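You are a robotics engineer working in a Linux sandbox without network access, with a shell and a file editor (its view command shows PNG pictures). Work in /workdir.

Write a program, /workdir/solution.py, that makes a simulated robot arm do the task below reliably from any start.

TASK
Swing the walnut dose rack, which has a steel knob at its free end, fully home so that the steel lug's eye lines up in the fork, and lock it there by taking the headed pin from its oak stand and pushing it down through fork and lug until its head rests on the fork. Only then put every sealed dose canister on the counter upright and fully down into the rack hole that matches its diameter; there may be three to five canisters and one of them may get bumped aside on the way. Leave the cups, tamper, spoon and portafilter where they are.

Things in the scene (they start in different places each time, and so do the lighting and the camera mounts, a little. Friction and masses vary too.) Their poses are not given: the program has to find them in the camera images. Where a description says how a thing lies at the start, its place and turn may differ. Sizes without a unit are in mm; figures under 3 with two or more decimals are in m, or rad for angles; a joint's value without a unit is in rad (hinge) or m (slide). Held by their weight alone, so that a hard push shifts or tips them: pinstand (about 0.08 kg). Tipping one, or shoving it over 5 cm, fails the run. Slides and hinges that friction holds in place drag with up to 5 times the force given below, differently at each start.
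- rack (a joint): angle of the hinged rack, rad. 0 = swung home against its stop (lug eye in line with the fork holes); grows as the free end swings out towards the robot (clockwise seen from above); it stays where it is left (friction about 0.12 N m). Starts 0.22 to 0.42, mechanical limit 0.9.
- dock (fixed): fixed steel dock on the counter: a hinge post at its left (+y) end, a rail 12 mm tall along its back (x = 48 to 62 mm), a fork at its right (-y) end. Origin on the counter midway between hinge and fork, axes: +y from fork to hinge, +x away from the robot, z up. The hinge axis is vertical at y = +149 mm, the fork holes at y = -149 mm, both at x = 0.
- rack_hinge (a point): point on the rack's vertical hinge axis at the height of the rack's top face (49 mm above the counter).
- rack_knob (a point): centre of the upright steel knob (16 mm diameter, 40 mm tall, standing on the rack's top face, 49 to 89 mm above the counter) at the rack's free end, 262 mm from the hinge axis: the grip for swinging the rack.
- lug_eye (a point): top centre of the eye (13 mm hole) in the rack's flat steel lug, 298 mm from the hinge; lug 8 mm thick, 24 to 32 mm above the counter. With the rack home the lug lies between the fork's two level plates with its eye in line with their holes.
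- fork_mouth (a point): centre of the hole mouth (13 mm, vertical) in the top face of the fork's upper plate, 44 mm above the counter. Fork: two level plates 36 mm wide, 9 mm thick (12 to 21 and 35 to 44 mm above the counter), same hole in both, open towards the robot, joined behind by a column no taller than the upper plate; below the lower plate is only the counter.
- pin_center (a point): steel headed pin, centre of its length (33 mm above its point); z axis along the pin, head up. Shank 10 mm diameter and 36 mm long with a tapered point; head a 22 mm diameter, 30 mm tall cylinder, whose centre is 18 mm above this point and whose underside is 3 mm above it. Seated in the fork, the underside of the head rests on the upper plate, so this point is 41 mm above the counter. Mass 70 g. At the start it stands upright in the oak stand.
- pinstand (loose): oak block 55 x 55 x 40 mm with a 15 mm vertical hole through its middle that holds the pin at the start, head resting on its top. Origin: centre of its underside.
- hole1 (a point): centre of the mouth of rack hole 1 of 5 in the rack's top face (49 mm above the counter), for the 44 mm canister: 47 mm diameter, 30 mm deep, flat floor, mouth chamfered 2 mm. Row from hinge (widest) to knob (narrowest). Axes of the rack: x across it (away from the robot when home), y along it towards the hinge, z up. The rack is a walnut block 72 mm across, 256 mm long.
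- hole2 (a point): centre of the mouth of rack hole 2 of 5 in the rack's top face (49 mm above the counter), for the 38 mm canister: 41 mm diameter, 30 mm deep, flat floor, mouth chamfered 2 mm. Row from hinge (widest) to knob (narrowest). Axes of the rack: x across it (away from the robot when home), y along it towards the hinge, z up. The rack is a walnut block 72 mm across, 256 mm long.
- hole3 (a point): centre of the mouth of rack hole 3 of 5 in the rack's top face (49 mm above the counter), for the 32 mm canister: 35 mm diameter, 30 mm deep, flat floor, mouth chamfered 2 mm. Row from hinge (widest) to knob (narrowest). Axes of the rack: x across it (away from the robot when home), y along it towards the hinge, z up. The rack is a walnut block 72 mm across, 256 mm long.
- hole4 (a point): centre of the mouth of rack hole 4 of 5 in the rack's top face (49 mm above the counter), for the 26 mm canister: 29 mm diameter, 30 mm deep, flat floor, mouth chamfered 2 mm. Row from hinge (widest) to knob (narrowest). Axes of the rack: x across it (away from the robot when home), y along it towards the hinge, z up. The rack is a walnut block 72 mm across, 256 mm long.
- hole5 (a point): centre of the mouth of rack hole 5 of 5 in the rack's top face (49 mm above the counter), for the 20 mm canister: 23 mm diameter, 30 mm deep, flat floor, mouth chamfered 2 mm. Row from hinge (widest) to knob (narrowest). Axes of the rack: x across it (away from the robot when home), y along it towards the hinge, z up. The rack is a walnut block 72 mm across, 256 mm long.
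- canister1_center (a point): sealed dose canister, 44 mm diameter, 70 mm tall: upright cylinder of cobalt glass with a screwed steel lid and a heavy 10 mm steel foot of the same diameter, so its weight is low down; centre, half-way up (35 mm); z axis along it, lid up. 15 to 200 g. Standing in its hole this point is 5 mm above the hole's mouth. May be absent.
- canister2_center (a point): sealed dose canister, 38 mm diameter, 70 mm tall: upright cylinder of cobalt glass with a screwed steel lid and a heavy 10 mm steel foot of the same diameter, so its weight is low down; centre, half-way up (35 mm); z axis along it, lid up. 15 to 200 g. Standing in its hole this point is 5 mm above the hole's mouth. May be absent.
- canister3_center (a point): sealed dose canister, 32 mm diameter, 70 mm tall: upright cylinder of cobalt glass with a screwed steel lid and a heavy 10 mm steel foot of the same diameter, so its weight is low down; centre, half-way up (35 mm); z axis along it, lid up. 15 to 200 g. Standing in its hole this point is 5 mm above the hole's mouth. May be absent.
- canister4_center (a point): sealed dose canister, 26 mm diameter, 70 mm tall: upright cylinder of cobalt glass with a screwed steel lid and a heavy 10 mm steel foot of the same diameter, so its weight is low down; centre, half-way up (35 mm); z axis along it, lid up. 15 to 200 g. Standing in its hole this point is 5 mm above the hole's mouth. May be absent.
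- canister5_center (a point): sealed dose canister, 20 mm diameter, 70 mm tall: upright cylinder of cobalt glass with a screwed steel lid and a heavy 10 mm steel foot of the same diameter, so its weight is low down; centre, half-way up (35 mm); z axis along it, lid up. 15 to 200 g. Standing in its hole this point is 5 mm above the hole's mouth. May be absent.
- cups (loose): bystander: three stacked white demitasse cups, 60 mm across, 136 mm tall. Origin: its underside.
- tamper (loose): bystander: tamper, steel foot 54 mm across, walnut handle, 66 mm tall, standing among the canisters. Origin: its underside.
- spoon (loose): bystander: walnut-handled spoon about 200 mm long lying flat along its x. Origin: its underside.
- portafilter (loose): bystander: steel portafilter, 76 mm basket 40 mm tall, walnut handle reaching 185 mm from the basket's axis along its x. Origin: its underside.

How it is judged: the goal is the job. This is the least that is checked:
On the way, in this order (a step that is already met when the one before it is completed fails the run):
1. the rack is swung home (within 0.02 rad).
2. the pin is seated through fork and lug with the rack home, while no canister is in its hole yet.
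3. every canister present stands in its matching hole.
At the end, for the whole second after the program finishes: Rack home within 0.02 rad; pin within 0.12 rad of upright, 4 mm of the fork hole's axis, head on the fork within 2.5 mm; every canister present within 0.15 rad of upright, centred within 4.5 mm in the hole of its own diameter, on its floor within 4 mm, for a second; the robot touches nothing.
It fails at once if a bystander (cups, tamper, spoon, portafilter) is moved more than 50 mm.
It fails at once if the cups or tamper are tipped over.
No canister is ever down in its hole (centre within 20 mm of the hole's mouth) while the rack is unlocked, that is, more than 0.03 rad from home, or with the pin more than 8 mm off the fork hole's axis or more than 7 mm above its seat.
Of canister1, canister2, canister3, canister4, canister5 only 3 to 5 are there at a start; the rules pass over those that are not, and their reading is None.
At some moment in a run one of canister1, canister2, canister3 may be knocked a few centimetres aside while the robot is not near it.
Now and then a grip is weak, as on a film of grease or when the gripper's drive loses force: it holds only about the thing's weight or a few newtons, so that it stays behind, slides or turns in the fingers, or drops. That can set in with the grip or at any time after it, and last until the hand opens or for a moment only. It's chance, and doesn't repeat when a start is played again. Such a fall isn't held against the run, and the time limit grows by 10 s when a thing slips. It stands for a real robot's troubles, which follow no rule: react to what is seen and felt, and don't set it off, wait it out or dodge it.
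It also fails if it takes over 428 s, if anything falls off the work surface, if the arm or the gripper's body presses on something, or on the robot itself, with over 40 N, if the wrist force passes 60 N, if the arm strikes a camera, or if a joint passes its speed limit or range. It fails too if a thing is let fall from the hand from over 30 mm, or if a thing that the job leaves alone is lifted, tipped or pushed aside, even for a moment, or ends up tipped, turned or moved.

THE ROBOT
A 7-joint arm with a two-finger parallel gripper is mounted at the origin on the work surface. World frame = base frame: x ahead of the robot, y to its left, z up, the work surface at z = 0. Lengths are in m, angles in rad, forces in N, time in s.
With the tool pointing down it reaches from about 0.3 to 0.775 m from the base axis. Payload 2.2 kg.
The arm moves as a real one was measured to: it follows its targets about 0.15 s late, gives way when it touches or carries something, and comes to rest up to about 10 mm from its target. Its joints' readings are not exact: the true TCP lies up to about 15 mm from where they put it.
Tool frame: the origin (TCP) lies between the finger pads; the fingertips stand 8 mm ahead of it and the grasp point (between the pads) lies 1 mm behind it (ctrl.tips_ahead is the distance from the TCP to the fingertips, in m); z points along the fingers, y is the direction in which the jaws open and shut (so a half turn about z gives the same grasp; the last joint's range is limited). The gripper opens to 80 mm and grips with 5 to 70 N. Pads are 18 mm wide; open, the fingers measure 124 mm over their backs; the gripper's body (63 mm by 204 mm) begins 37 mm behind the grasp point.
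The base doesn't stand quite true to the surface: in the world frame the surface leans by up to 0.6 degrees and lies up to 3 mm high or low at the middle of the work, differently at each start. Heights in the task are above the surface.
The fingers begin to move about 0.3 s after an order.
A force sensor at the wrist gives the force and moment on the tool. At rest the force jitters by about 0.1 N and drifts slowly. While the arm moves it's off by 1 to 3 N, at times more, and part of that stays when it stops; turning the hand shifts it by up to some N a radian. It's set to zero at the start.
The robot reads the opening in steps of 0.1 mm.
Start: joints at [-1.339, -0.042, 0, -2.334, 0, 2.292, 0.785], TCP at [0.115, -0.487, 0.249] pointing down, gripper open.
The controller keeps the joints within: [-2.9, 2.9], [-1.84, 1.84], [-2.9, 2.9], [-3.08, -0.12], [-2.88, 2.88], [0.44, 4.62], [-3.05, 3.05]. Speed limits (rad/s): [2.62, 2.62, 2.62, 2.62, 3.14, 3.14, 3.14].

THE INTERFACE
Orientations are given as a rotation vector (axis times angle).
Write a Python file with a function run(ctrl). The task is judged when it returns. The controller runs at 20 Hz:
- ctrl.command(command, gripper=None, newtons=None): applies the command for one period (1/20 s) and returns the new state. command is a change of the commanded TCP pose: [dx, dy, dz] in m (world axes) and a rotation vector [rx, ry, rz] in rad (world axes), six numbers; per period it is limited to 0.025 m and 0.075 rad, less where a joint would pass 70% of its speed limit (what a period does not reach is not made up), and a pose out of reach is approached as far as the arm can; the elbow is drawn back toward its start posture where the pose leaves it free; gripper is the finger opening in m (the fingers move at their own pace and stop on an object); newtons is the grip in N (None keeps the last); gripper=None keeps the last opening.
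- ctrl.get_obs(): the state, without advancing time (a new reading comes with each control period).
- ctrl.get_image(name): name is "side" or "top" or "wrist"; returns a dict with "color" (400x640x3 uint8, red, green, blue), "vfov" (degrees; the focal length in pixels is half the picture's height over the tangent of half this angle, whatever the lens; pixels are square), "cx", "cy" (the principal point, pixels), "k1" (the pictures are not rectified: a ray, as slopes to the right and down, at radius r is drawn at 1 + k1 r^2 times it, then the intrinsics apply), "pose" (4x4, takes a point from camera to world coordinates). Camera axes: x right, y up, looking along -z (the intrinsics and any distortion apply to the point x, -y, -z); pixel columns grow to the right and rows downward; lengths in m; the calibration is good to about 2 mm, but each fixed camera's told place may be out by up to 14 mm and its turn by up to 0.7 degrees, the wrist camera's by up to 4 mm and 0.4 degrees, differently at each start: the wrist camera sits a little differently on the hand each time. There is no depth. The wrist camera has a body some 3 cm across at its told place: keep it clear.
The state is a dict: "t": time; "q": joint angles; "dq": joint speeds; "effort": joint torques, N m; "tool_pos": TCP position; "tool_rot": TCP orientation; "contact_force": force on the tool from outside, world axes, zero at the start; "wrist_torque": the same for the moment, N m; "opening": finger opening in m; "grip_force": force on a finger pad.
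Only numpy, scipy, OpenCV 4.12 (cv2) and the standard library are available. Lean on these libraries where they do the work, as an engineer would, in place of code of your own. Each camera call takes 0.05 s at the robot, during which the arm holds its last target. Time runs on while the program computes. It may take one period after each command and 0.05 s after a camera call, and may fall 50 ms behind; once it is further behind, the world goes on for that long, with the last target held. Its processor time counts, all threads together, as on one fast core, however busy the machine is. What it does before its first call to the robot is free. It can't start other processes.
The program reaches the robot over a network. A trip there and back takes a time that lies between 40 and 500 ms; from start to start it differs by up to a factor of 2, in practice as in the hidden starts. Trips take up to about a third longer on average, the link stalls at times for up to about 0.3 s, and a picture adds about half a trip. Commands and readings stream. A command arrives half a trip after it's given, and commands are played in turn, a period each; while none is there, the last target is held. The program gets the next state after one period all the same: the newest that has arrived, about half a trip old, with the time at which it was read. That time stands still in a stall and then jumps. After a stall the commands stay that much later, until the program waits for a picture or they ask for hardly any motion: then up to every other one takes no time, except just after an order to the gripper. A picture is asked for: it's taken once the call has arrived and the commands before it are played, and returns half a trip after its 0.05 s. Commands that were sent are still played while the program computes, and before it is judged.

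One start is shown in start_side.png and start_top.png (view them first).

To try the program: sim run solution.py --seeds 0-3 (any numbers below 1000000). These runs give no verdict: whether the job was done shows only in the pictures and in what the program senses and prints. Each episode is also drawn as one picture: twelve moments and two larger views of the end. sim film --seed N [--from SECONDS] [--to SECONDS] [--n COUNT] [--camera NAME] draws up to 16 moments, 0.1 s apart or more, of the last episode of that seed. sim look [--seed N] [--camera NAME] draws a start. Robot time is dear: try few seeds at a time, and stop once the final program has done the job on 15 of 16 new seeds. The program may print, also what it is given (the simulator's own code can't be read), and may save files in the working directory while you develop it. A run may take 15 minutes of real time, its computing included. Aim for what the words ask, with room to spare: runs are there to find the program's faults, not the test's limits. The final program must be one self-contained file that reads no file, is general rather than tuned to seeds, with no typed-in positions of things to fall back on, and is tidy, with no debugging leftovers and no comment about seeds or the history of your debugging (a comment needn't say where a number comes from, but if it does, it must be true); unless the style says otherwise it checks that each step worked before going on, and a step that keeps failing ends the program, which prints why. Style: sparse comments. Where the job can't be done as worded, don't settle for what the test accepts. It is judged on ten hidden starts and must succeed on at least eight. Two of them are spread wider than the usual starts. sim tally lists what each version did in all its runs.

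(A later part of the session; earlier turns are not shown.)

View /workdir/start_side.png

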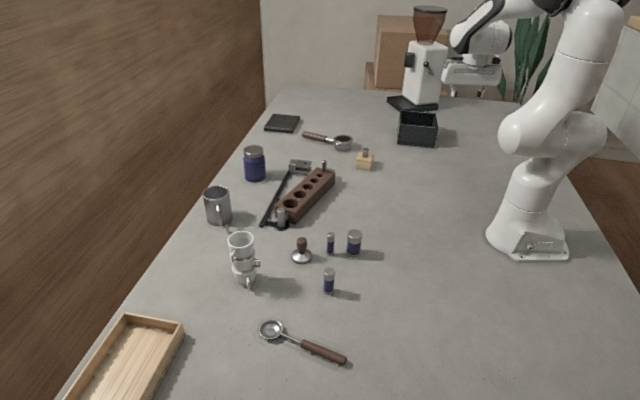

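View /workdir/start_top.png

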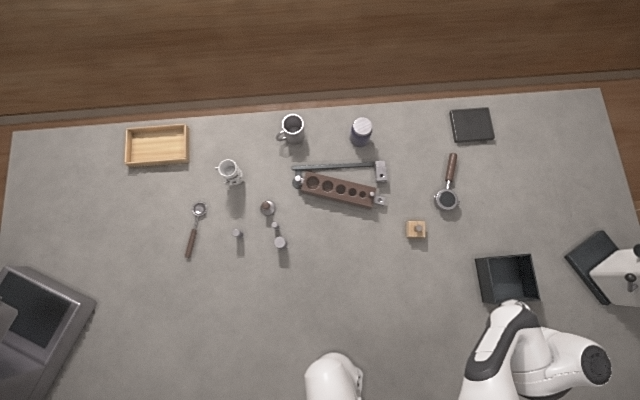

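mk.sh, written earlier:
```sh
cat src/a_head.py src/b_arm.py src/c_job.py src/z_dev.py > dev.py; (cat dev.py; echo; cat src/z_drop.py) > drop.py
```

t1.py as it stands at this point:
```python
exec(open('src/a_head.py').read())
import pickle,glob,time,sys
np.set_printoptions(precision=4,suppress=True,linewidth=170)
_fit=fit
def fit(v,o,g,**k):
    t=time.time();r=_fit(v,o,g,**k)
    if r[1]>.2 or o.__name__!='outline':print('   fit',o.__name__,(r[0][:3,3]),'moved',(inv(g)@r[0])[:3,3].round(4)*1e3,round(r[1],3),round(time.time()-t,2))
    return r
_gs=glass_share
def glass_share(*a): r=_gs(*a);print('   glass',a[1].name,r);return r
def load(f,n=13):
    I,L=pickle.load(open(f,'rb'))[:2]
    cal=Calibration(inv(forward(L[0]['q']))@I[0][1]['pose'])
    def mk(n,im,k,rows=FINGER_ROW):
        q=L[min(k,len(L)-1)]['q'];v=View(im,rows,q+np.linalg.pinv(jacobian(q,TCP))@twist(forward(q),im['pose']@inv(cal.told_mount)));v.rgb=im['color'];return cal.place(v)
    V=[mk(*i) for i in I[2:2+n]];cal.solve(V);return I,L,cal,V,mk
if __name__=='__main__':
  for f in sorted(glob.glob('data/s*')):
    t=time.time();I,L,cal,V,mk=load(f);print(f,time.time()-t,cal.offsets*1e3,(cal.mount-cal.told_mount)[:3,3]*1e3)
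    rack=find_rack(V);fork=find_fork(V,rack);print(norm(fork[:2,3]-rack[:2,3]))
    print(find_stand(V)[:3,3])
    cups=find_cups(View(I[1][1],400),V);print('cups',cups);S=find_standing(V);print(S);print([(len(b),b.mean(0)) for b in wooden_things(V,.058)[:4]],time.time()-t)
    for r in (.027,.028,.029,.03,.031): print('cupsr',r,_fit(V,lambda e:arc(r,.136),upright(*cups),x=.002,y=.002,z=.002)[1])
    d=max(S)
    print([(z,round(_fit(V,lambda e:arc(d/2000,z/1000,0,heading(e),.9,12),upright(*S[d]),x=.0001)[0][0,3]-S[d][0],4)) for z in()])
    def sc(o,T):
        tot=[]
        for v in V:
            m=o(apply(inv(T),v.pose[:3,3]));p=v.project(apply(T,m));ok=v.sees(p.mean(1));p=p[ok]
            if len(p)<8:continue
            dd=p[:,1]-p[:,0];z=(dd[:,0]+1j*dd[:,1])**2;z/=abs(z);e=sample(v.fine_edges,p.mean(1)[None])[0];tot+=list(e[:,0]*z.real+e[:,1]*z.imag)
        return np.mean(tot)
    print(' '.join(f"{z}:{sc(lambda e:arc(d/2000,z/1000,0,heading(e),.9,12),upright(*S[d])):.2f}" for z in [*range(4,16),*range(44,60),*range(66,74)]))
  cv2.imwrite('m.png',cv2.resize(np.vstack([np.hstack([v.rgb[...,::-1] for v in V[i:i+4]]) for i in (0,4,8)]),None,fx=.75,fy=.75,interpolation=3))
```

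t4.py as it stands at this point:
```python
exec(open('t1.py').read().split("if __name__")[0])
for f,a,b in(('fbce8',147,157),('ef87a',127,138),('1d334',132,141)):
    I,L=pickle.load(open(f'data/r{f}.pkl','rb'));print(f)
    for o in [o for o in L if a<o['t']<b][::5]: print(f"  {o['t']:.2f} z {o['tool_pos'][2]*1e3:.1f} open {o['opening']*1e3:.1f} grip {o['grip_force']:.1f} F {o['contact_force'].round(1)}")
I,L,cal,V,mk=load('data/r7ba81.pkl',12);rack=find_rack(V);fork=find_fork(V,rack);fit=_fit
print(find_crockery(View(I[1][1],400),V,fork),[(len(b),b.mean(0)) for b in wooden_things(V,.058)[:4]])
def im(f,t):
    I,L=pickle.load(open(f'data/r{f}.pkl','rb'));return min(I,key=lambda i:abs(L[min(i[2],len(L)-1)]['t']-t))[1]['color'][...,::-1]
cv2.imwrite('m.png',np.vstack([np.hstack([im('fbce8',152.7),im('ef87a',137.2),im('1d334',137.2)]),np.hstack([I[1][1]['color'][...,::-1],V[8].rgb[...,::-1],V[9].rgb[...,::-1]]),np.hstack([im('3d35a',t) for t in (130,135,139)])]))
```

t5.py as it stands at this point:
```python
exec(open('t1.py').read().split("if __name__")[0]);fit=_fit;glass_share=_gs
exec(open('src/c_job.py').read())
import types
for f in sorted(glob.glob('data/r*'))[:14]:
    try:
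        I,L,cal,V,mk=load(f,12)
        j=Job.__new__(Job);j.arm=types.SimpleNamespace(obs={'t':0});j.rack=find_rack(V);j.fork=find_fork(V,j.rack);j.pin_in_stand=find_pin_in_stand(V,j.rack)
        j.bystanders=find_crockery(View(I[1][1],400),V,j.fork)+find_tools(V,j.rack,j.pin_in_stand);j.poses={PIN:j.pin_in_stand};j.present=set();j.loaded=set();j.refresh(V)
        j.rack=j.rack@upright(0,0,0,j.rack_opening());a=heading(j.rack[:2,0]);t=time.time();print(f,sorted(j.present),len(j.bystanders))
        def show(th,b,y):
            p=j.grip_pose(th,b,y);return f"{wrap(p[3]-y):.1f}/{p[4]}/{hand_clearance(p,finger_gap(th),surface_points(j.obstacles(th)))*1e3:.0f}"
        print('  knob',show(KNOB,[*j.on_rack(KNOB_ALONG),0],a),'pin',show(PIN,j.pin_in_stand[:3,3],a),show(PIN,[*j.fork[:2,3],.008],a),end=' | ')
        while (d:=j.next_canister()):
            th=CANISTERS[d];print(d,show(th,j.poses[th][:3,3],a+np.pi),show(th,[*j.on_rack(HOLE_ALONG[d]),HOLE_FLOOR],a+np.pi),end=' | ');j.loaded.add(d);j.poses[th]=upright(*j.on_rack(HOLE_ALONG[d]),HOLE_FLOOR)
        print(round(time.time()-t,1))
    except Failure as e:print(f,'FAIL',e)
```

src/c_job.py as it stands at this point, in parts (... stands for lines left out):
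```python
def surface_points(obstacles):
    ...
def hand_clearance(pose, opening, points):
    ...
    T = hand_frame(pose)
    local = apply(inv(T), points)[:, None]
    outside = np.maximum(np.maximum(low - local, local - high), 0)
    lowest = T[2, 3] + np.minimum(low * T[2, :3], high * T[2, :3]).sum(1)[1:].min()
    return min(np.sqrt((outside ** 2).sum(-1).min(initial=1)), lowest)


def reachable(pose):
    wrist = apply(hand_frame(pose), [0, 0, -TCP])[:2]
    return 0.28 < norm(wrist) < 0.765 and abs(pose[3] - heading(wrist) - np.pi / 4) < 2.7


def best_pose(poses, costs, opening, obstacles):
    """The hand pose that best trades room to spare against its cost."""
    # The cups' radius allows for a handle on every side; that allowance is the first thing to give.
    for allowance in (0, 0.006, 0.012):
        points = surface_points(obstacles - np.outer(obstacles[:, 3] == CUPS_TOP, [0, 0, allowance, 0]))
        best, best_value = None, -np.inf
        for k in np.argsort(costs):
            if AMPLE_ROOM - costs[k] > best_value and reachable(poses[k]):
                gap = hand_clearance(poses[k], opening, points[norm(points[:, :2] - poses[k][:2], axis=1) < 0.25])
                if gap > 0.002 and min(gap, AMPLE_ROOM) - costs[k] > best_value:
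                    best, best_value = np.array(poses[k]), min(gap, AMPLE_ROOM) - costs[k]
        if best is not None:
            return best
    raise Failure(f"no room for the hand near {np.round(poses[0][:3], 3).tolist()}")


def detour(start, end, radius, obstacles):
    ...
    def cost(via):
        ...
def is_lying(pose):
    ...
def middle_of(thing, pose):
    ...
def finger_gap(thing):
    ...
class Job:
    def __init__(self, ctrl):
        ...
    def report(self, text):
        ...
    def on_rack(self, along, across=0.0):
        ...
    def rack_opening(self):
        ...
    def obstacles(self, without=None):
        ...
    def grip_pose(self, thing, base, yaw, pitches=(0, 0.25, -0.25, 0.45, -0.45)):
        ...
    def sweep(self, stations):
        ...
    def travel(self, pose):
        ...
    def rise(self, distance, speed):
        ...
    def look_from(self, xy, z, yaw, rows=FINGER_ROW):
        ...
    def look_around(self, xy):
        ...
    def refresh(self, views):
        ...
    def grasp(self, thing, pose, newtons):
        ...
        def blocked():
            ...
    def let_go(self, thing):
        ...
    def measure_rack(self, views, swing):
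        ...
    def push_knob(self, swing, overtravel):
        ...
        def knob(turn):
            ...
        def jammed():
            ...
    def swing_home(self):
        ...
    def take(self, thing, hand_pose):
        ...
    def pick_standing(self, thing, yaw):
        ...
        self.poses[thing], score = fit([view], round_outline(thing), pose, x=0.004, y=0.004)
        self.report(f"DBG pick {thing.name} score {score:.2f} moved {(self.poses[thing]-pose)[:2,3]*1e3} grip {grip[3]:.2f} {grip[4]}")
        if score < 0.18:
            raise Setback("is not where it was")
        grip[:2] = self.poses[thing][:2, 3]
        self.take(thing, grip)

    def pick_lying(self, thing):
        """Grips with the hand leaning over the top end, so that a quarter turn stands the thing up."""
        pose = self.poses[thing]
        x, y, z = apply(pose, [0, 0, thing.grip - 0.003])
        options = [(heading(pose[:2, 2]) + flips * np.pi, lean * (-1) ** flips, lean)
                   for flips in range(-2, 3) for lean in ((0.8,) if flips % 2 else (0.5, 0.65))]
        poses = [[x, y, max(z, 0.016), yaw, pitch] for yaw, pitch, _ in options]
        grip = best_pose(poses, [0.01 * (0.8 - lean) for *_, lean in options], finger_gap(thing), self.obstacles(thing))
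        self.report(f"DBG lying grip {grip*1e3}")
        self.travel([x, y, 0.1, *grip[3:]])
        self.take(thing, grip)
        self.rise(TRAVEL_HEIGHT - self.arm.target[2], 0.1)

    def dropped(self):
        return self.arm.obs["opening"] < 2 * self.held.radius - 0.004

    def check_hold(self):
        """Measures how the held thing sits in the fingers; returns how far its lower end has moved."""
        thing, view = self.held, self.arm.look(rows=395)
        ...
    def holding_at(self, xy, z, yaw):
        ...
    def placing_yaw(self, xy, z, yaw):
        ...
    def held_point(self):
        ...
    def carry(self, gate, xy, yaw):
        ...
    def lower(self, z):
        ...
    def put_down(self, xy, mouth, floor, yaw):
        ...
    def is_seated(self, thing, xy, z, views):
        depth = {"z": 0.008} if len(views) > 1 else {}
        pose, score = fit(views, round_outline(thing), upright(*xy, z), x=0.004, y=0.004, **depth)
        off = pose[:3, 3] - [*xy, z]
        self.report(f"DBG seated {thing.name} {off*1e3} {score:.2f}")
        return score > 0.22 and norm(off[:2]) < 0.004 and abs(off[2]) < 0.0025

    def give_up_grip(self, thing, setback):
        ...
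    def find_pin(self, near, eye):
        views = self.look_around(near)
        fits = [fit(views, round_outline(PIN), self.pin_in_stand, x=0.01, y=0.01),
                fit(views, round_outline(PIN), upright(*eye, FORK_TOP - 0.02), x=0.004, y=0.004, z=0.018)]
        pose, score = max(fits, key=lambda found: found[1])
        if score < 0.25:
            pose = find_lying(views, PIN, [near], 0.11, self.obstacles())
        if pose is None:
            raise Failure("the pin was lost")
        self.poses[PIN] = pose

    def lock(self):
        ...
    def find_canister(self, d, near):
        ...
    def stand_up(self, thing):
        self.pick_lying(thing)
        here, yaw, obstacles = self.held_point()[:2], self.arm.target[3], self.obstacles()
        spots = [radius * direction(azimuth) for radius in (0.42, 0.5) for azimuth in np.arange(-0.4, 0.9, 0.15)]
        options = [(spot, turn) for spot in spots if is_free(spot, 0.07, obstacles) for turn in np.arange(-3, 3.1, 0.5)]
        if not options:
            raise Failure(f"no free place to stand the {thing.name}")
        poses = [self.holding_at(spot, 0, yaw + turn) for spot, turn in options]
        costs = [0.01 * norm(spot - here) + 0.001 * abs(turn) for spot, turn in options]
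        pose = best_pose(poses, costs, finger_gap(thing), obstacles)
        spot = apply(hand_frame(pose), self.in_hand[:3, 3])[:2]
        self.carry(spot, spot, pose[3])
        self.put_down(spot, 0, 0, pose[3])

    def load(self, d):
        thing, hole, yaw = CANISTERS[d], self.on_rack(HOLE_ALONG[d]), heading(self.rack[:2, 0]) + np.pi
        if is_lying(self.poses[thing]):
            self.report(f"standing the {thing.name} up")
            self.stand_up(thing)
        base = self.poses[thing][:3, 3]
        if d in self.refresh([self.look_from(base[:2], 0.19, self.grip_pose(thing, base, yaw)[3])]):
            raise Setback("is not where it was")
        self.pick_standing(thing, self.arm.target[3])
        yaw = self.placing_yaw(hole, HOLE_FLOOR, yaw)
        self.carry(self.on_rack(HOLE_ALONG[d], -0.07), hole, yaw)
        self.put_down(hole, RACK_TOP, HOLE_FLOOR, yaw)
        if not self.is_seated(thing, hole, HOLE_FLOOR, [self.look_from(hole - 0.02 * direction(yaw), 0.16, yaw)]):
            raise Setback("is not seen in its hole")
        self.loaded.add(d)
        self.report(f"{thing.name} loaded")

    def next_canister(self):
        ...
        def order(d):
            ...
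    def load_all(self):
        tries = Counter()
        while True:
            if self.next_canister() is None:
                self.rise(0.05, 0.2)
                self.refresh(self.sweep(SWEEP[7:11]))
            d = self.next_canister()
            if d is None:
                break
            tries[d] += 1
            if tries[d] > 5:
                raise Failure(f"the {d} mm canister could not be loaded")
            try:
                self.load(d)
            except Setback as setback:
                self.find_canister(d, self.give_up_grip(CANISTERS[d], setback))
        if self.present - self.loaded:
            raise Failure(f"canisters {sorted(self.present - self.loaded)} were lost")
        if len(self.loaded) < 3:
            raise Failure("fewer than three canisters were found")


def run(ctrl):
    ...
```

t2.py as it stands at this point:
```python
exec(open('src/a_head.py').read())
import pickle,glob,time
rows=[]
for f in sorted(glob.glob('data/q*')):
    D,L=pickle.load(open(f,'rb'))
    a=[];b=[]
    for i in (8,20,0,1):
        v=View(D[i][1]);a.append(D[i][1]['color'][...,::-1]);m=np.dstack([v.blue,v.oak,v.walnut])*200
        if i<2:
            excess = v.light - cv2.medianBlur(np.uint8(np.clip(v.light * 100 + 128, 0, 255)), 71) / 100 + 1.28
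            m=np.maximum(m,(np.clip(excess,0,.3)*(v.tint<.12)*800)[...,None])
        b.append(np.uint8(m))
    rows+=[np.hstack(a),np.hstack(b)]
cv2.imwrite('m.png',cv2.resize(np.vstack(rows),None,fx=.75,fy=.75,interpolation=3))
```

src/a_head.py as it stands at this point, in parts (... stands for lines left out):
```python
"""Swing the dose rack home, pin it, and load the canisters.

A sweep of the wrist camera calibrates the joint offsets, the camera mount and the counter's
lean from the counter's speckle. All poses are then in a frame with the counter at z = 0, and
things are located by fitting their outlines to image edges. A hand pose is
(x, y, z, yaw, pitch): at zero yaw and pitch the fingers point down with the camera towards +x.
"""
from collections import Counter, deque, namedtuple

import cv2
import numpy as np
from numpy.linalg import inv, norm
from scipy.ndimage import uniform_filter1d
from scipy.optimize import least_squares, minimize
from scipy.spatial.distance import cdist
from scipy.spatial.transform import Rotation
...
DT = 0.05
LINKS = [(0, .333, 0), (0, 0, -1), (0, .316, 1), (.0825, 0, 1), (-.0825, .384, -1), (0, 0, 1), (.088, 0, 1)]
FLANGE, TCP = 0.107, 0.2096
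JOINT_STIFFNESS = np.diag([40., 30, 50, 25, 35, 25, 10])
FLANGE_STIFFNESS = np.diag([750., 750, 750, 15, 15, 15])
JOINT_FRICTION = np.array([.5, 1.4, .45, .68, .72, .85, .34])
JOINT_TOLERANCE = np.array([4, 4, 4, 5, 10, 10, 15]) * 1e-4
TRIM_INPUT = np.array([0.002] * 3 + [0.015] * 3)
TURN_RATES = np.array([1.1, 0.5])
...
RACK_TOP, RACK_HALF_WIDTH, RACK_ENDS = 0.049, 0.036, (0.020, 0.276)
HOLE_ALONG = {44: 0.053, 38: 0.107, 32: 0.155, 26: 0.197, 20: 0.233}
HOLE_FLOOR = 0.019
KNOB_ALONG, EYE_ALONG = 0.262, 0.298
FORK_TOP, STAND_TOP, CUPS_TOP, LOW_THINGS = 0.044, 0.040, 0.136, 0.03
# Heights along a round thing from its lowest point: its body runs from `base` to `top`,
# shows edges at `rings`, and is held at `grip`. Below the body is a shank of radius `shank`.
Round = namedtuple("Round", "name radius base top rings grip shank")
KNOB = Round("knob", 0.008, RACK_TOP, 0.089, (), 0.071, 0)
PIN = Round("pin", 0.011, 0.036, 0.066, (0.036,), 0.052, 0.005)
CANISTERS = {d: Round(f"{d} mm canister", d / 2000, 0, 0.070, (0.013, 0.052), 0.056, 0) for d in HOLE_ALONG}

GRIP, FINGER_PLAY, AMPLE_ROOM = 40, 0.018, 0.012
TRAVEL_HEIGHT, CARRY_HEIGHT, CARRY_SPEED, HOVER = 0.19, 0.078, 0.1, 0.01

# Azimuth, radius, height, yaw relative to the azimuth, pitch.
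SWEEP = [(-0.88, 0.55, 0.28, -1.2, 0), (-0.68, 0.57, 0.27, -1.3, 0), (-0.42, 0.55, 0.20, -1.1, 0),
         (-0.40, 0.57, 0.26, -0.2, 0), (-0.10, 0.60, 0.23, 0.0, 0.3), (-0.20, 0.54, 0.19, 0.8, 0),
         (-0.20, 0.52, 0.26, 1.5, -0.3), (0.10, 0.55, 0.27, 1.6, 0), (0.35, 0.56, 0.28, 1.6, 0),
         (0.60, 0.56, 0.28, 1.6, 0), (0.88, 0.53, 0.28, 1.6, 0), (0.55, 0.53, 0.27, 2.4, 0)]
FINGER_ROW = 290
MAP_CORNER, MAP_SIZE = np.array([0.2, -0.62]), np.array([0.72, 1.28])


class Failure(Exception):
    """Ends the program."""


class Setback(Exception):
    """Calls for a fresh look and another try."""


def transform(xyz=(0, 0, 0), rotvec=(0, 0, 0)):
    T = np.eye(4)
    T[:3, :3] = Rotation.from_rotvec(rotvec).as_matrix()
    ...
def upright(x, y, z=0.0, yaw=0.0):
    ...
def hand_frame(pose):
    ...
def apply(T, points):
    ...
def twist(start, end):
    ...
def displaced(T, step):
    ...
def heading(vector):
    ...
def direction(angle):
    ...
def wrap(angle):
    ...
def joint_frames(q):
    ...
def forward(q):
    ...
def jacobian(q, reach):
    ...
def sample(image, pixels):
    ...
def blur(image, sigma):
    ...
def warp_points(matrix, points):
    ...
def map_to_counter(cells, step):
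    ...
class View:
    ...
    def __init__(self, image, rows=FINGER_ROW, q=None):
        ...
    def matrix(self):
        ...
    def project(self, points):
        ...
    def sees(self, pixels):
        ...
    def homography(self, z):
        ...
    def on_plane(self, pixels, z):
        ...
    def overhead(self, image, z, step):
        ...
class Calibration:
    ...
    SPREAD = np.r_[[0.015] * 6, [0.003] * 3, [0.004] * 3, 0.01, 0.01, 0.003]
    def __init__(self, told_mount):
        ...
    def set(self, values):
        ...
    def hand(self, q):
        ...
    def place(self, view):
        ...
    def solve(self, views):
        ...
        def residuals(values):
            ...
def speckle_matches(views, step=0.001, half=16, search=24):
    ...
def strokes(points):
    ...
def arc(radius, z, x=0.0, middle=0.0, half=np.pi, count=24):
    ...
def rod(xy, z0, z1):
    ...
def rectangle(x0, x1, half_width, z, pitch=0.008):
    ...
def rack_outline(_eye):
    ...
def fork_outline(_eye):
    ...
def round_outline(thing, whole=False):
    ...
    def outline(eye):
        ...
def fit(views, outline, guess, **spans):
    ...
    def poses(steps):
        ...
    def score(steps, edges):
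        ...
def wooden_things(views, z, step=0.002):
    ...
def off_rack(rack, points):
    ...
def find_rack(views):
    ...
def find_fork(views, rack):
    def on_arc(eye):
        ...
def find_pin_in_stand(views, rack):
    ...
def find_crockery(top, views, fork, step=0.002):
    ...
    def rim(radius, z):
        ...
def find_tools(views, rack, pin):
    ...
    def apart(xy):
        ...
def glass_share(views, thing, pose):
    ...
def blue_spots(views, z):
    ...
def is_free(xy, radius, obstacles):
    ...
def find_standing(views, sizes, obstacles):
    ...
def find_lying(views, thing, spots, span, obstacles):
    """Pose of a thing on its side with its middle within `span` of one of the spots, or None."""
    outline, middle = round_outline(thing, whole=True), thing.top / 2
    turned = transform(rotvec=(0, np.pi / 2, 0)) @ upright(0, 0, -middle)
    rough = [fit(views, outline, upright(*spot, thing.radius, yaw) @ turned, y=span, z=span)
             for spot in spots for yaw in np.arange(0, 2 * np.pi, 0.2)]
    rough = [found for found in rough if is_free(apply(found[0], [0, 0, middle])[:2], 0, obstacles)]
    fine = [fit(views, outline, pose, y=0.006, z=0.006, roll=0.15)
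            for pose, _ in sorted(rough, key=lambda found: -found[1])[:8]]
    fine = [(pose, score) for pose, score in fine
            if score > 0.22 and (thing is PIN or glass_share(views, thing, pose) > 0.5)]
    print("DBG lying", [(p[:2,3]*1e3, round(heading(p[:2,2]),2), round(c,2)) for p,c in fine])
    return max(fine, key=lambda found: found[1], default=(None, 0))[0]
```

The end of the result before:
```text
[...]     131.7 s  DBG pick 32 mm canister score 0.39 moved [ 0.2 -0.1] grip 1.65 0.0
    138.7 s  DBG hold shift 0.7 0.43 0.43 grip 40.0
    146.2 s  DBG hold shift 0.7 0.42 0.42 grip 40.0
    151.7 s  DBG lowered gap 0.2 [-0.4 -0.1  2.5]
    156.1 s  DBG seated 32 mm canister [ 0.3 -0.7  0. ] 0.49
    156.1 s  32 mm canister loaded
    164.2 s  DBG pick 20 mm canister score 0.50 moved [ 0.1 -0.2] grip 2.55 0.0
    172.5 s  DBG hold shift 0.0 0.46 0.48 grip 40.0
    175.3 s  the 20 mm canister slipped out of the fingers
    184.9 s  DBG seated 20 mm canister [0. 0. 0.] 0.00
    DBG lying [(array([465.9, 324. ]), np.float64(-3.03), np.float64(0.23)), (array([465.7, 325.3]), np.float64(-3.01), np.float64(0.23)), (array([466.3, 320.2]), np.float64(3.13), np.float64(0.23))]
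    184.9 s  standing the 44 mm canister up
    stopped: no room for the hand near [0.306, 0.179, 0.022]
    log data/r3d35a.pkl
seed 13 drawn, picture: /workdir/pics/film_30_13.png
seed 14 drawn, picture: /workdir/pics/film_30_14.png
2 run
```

```bash
cd /workdir; cat > t6.py <<'E'
exec(open('t1.py').read().split("if __name__")[0]);fit=_fit;glass_share=_gs
def at(I,L,a,b): return [i for i in I[2:] if a<L[min(i[2],len(L)-1)]['t']<b]
ims=[]
for f,a,b,d,xy,h in(('5d00e',136,146,32,(481.4,146.7),-.9),('5d00e',222,232,20,(382.6,247.9),-2.16),('3d35a',118,128,44,(347.8,210.7),-2.49),('3d35a',176,186,20,(465.9,324),-3.03)):
    I,L,cal,V,mk=load(f'data/r{f}.pkl',12);W=[mk(*i) for i in at(I,L,a,b)];th=CANISTERS[d]
    T=upright(xy[0]/1e3,xy[1]/1e3,th.radius,h)@transform(rotvec=(0,np.pi/2,0));F=T@transform((0,0,.065),(np.pi,0,0))
    r=[fit(W,round_outline(th,True),g,y=.004,z=.004,roll=.1) for g in(T,F)];print(d,[round(x[1],3) for x in r],[[round(fit([w],round_outline(th,True),x[0],y=.001)[1],2) for w in W] for x in r])
    row=[]
    for w in W[:3]:
        c=w.rgb[...,::-1].copy();p=w.project(apply(r[0][0],round_outline(th,True)(apply(inv(r[0][0]),w.pose[:3,3])).mean(1)));u,v=np.clip(p.mean(0),[75,60],[565,340]).astype(int)
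        c=cv2.resize(c,None,fx=4,fy=4,interpolation=2)
        for q in p:cv2.circle(c,tuple(np.int32(q*4+1.5)),2,(0,255,0),-1)
        row.append(c[4*v-220:4*v+220,4*u-300:4*u+300])
    ims.append(np.hstack(row))
cv2.imwrite('m.png',np.vstack(ims))
for f in sorted(glob.glob('data/r*')):
    I,L,cal,V,mk=load(f,12);rack=find_rack(V);fork=find_fork(V,rack);W=[mk(*i) for i in I[14:16]]
    T,s=fit(W,round_outline(PIN),upright(*fork[:2,3],.008),x=.004,y=.004,z=.008);print('empty fork',round(s,2),(T[:3,3]-fork[:3,3])*1e3)
E
python3 t6.py | grep -v calib | sed 's/np.float..//g'; grep -h "seated pin" out.txt | awk '{print $NF}' | xargs; grep -h "seated .. mm" out.txt | awk '{print $NF}' | sort | xargs
```

View /workdir/m.png

```text
32 [(0.305), (0.163)] [[(0.26), (0.33), (0.33)], [(0.19), (0.13), (0.16)]]
20 [(0.251), (0.184)] [[(0.27), (0.29), (0.2)], [(0.2), (0.15), (0.21)]]
44 [(0.264), (0.162)] [[(0.22), (0.26), (0.31)], [(0.15), (0.16), (0.18)]]
20 [(0.235), (0.155)] [[(0.24), (0.24), (0.22)], [(0.15), (0.17), (0.15)]]
empty fork 0.26 [-2.753  2.658  2.78 ]
empty fork 0.21 [-4.0172  0.0305  0.1486]
empty fork 0.19 [-3.8494  0.6398  0.886 ]
empty fork 0.22 [-3.4825 -1.9645  2.4584]
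empty fork 0.21 [-3.7203  1.6494 -4.3818]
empty fork 0.23 [-3.6657  1.7585  0.2114]
empty fork 0.19 [-3.6134  0.5593 -1.667 ]
empty fork 0.23 [-3.7412 -1.6233  6.3921]
empty fork 0.2 [-3.5485 -3.0825  6.1064]
empty fork 0.2 [-3.5842  0.2464  0.6723]
empty fork 0.24 [-4.0595  0.6356 -3.0724]
empty fork 0.2 [-4.427  -0.9067  1.4204]
empty fork 0.21 [-3.5517  0.5324 -3.1746]
0.40 0.43 0.39 0.46 0.48 0.50 0.40 0.38
0.42 0.46 0.47 0.49 0.49 0.49 0.51 0.52 0.52 0.53 0.53 0.53 0.54 0.54 0.54 0.56 0.57 0.57 0.57 0.58 0.60 0.60 0.61 0.61 0.62 0.62 0.65
```

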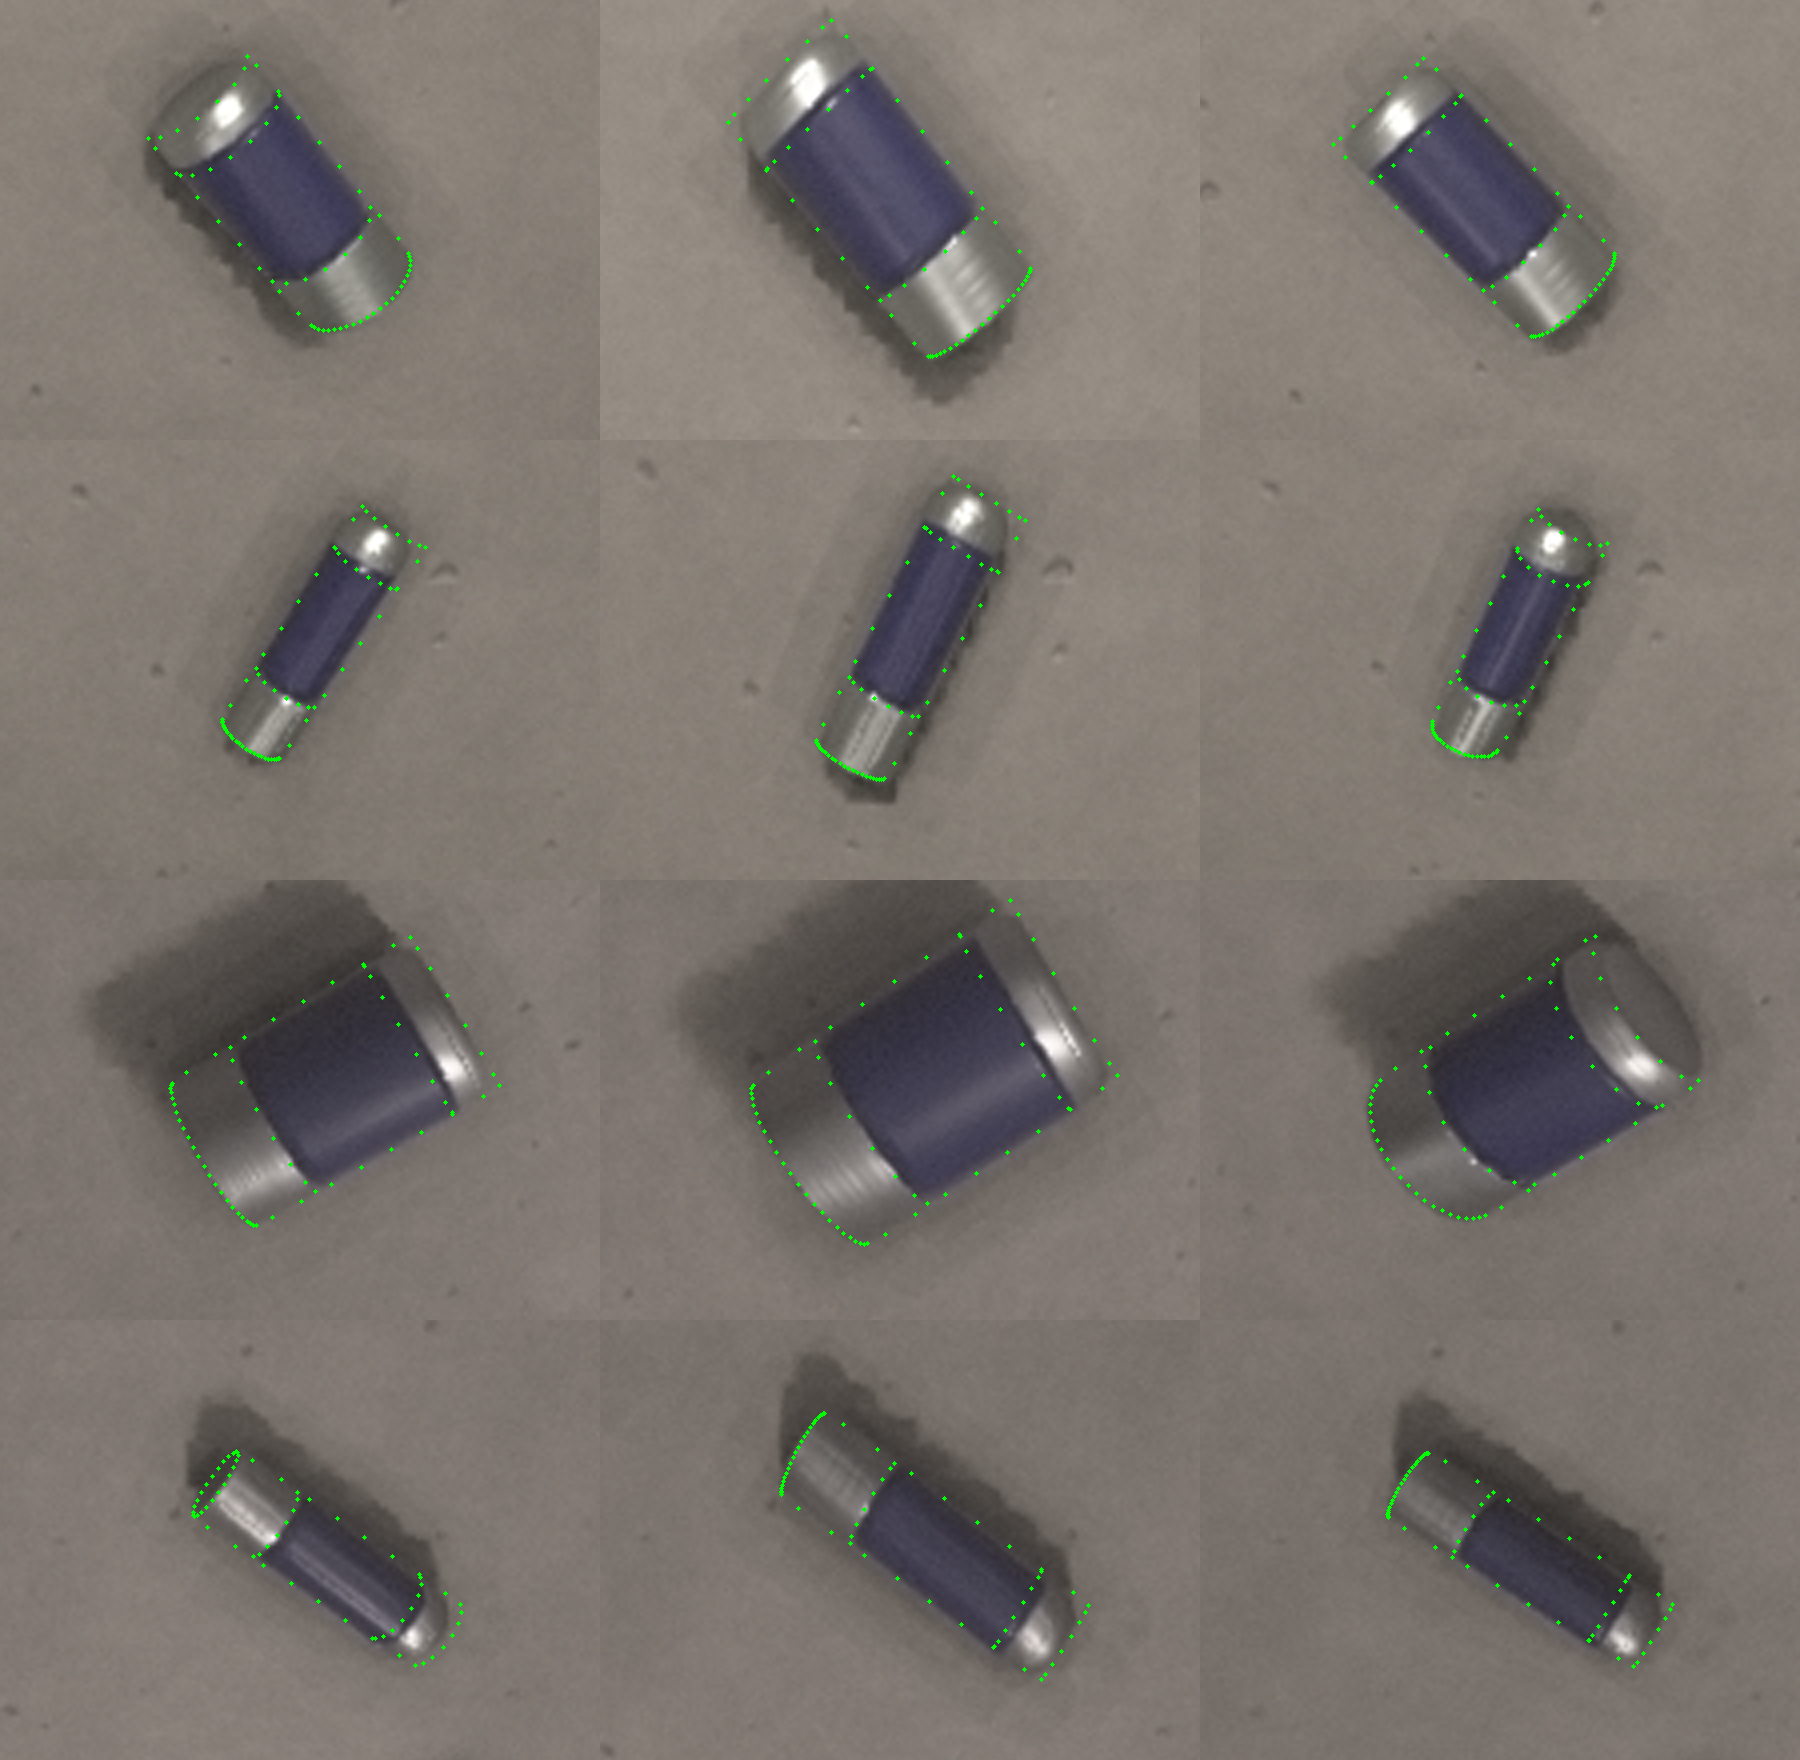

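```bash
cd /workdir; python3 - <<'E'
s=open('src/c_job.py').read()
def between(a,b,new):
    global s
    i=s.index(a);j=s.index(b,i);s=s[:i]+new+s[j:]
between("def reachable","def best_pose",'''def reachable(pose):
    """Within reach and the last joint's range, and not leaning far towards the base."""
    wrist = apply(hand_frame(pose), [0, 0, -TCP])[:2]
    return (max(0.28, norm(pose[:2]) - 0.1) < norm(wrist) < 0.765
            and abs(pose[3] - heading(wrist) - np.pi / 4) < 2.7 - 0.6 * abs(pose[4]))


''')
s=s.replace('''    raise Failure(f"no room for the hand''','''    raise NoRoom(f"no room for the hand''')
between("    def pick_lying","    def dropped",'''    def leaning_grip(self, thing, pose):
        """A grip on a lying thing, leaning over its top end so that a quarter turn stands it up."""
        x, y, z = apply(pose, [0, 0, thing.grip - 0.003])
        poses = [[x, y, max(z, LOWEST_GRIP), heading(pose[:2, 2]) + flips * np.pi, pitch]
                 for flips in range(-2, 3) for pitch in ((-0.8,) if flips % 2 else (0.5, 0.65))]
        costs = [0.01 * abs(pose[4] - 0.65) for pose in poses]
        return best_pose(poses, costs, finger_gap(thing), self.obstacles(thing))

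    def free_spots(self, without=None):
        """Open places on the counter, the nearest to the hand first."""
        spots = [radius * direction(azimuth) for radius in (0.40, 0.47) for azimuth in np.arange(-0.7, 0.9, 0.1)]
        spots = [spot for spot in spots if is_free(spot, 0.09, self.obstacles(without))]
        if not spots:
            raise Failure("there is no open place on the counter")
        return sorted(spots, key=lambda spot: norm(spot - self.arm.target[:2]))

    def inspect_lying(self, thing):
        middle = middle_of(thing, self.poses[thing])
        views = [self.look_from(middle - 0.05 * direction(self.arm.target[3]), 0.16, self.arm.target[3])]
        pose = find_lying(views, thing, [middle], 0.016, self.obstacles(thing))
        if pose is None:
            raise Setback("is not where it was")
        self.poses[thing] = pose

    def shift_lying(self, thing):
        """Moves a lying thing, gripped from straight above, to where a leaning hand has room."""
        arm, pose = self.arm, self.poses[thing]
        x, y, z = apply(pose, [0, 0, (thing.base + thing.top) / 2])
        z = max(z, LOWEST_GRIP)
        poses = [[x, y, z, heading(pose[:2, 2]) + flips * np.pi, 0] for flips in range(-2, 3)]
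        grip = best_pose(poses, [0.001 * abs(p[3] - heading([x, y]) - 1) for p in poses], finger_gap(thing), self.obstacles(thing))
        places = [(spot, heading(spot) + turn) for spot in self.free_spots(thing)[:12] for turn in (0, 0.8, 1.6, 2.4)]
        for spot, yaw in places:
            moved = hand_frame([*spot, z, yaw, 0]) @ inv(hand_frame(grip)) @ pose
            with suppress(NoRoom):
                self.leaning_grip(thing, moved)
                break
        else:
            raise Failure(f"there is no room to stand the {thing.name} up")
        self.travel([x, y, 0.1, grip[3], 0])
        self.take(thing, grip)
        if not arm.move([x, y, 0.16, grip[3], 0], [*spot, 0.16, yaw, 0], [*spot, z + HOVER, yaw, 0],
                        speed=CARRY_SPEED, stop=self.dropped):
            raise Setback("slipped out of the fingers")
        arm.settle(0.002)
        self.lower(thing.radius)
        self.let_go(thing)
        self.poses[thing] = moved

    def pick_lying(self, thing):
        self.report(f"the {thing.name} lies on its side")
        self.inspect_lying(thing)
        try:
            grip = self.leaning_grip(thing, self.poses[thing])
        except NoRoom:
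            self.shift_lying(thing)
            self.inspect_lying(thing)
            grip = self.leaning_grip(thing, self.poses[thing])
        self.report(f"DBG lying grip {grip*1e3}")
        self.travel([*grip[:2], 0.08, *grip[3:]])
        self.take(thing, grip)
        self.rise(TRAVEL_HEIGHT - self.arm.target[2], 0.1)

''')
between("        here, yaw, obstacles = self.held_point()","        spot = apply(hand_frame(pose)",'''        options = [(rank, spot, turn) for rank, spot in enumerate(self.free_spots()) for turn in np.arange(-12, 13) / 2]
        poses = [self.holding_at(spot, 0, self.arm.target[3] + turn) for _, spot, turn in options]
        costs = [0.0003 * rank + 0.001 * abs(turn) for rank, _, turn in options]
        pose = best_pose(poses, costs, finger_gap(thing), self.obstacles())
''')
s=s.replace('''            self.report(f"standing the {thing.name} up")\n''','')
s=s.replace("return score > 0.22 and norm(off[:2]) < 0.004","return score > 0.3 and norm(off[:2]) < 0.0035")
s=s.replace("        if score < 0.25:\n            pose = find_lying","        if score < 0.28:\n            pose = find_lying")
s=s.replace("if self.next_canister() is None:\n                self.rise","if self.next_canister() is None and len(self.loaded) < len(CANISTERS):\n                self.rise")
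open('src/c_job.py','w').write(s)

s=open('src/a_head.py').read()
s=s.replace("from collections import Counter, deque, namedtuple\n","from collections import Counter, deque, namedtuple\nfrom contextlib import suppress\n")
s=s.replace('class Setback(','''class NoRoom(Failure):
    """The hand fits in none of the poses on offer."""


class Setback(''')
s=s.replace("GRIP, FINGER_PLAY, AMPLE_ROOM = 40, 0.018, 0.012","GRIP, FINGER_PLAY, AMPLE_ROOM, LOWEST_GRIP = 40, 0.018, 0.012, 0.0145")
s=s.replace("            if score > 0.22 and (thing is PIN or glass_share(views, thing, pose) > 0.5)]","            if score > 0.18 and (thing is PIN or glass_share(views, thing, pose) > 0.75)]")
s=s.replace("round(c,2)) for p,c in fine])","float(round(c,2))) for p,c in fine[:4]])")
open('src/a_head.py','w').write(s)
E
sh mk.sh; sed 's/^DROPS=.*/DROPS={2:25}/' drop.py > d1.py; sed 's/^DROPS=.*/DROPS={1:28}/' drop.py > d2.py
sim run d1.py --seeds 14-15 > o1.txt & sim run d2.py --seeds 13-14 > o2.txt; wait; cat o1.txt o2.txt | grep -v "DBG \(pick\|hold shift 0\.\|lowered gap -\?0\)"
```

```text
seed 14: ran (306.49 s, 2.46 s of it while the program computed)
  peaks (forces smoothed over 0.04 s; joint_speed as a share of its limit): {'wrist_N': 3.84, 'joint_speed': 0.68}
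  printed:
    calibrated on 1465 patches, median error 0.13 mm
     46.4 s  found canisters [20, 32, 44], rack open by 0.348 rad
     71.9 s  rack is -0.0012 rad from home
     99.2 s  DBG seated pin [ 0.5 -0.   0.4] 0.46
     99.2 s  pin seated
    117.9 s  the 44 mm canister slipped out of the fingers
    127.4 s  DBG seated 44 mm canister [ 1.6 -2.3  9.1] 0.27
    127.4 s  DBG 32 now at [420.4 242.2], was [444.4 221. ]
    DBG lying [(array([345.7, 208.1]), np.float64(-2.51), 0.27), (array([345.8, 208.2]), np.float64(-2.51), 0.27), (array([289.4, 166.1]), np.float64(0.7), 0.18), (array([289.8, 165.7]), np.float64(0.67), 0.19)]
    156.9 s  DBG seated 32 mm canister [0.4 0.  0. ] 0.49
    156.9 s  32 mm canister loaded
    195.9 s  DBG seated 20 mm canister [0.5 0.1 0. ] 0.42
    195.9 s  20 mm canister loaded
    195.9 s  the 44 mm canister lies on its side
    DBG lying [(array([336.3, 169.6]), np.float64(2.19), 0.19), (array([346.3, 208.3]), np.float64(-2.53), 0.22), (array([346.3, 208.4]), np.float64(-2.53), 0.22)]
    215.0 s  DBG hold shift 2.7 0.36 0.40 grip 40.0
    DBG lying [(array([381.4, 187.1]), np.float64(-1.95), 0.31), (array([381.3, 187.2]), np.float64(-1.95), 0.31), (array([399.2, 144.6]), np.float64(2.76), 0.22), (array([398.2, 146.5]), np.float64(2.82), 0.21)]
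    226.8 s  DBG lying grip [ 361.8  137.9   22.  1191.9 -800. ]
    251.8 s  DBG hold shift 2.0 0.40 0.41 grip 40.0
    290.1 s  DBG seated 44 mm canister [ 0.5 -0.3  0. ] 0.52
    290.1 s  44 mm canister loaded
    304.9 s  done: rack locked, canisters [20, 32, 44] loaded
    log data/r3d35a.pkl
seed 15: ran (283.23 s, 2.92 s of it while the program computed)
  peaks (forces smoothed over 0.04 s; joint_speed as a share of its limit): {'wrist_N': 3.64, 'joint_speed': 0.39}
  printed:
    calibrated on 1428 patches, median error 0.14 mm
     45.1 s  found canisters [20, 26, 38], rack open by 0.334 rad
     70.6 s  rack is -0.0014 rad from home
     80.0 s  DBG hold shift 6.1 0.38 0.38 grip 40.0
     81.6 s  the pin slid in the fingers
    118.8 s  DBG seated pin [ 0.7 -0.3  0.3] 0.50
    118.8 s  pin seated
    125.8 s  DBG 38 now at [447.4  50.9], was [517.3  62.5]
    138.2 s  the 38 mm canister slipped out of the fingers
    148.0 s  DBG seated 38 mm canister [-0.5  0.2 11. ] 0.15
    DBG lying []
    183.6 s  DBG seated 26 mm canister [ 0.6 -0.4  0. ] 0.46
    183.6 s  26 mm canister loaded
    221.8 s  DBG seated 20 mm canister [ 0.5 -0.8  0. ] 0.48
    221.8 s  20 mm canister loaded
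    266.0 s  DBG seated 38 mm canister [ 0.4 -0.5  0. ] 0.50
    266.0 s  38 mm canister loaded
    281.4 s  done: rack locked, canisters [20, 26, 38] loaded
    log data/r7ba81.pkl
seed 14 drawn, picture: /workdir/pics/film_32_14.png
seed 15 drawn, picture: /workdir/pics/film_32_15.png
2 run
seed 13: ran (104.88 s, 6.2 s of it while the program computed)
  peaks (forces smoothed over 0.04 s; joint_speed as a share of its limit): {'wrist_N': 2.1, 'joint_speed': 0.39}
  printed:
    calibrated on 1698 patches, median error 0.12 mm
     48.5 s  found canisters [20, 32, 38], rack open by 0.235 rad
     75.5 s  rack is -0.0001 rad from home
     88.2 s  the pin slipped out of the fingers
    DBG lying [(array([ 664.4, -245.9]), np.float64(-3.02), 0.41), (array([ 664.4, -246. ]), np.float64(-3.02), 0.41), (array([ 593.1, -250. ]), np.float64(-0.06), 0.28), (array([ 664.7, -252.2]), np.float64(-3.08), 0.36)]
     97.7 s  the pin lies on its side
    DBG lying [(array([ 664.7, -245.6]), np.float64(-3.01), 0.46), (array([ 664.7, -245.7]), np.float64(-3.02), 0.45), (array([ 593.9, -249. ]), np.float64(-0.06), 0.27), (array([ 593.8, -249. ]), np.float64(-0.06), 0.27)]
    stopped: no room for the hand near [0.614, -0.252, 0.014]
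    log data/r5d00e.pkl
seed 14: ran (115.24 s, 6.14 s of it while the program computed)
  peaks (forces smoothed over 0.04 s; joint_speed as a share of its limit): {'wrist_N': 2.42, 'joint_speed': 0.39}
  printed:
    calibrated on 1486 patches, median error 0.14 mm
     46.4 s  found canisters [20, 32, 44], rack open by 0.348 rad
     72.2 s  rack is -0.0006 rad from home
     86.5 s  the pin slipped out of the fingers
    DBG lying [(array([ 633.9, -127.1]), np.float64(1.73), 0.26), (array([ 634.6, -118.5]), np.float64(-1.59), 0.2), (array([ 633.3, -118.3]), np.float64(1.74), 0.27), (array([ 634.8, -118.3]), np.float64(-1.59), 0.19)]
     95.8 s  the pin lies on its side
    DBG lying []
    100.3 s  the pin is not where it was
    DBG lying [(array([ 615. , -122.1]), np.float64(-1.51), 0.34), (array([ 614.9, -122. ]), np.float64(-1.51), 0.35), (array([625.8, -26.8]), np.float64(1.74), 0.23), (array([608.9, -27.3]), np.float64(1.76), 0.2)]
    109.4 s  the pin lies on its side
    DBG lying [(array([ 614.9, -122.2]), np.float64(-1.48), 0.44), (array([ 613.7, -123.9]), np.float64(-1.43), 0.43), (array([ 626.5, -123.4]), np.float64(-1.69), 0.29), (array([ 623.6, -123.1]), np.float64(-1.77), 0.25)]
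    stopped: no room for the hand near [0.62, -0.173, 0.014]
    log data/r3d35a.pkl
seed 13 drawn, picture: /workdir/pics/film_34_13.png
seed 14 drawn, picture: /workdir/pics/film_34_14.png
2 run
```

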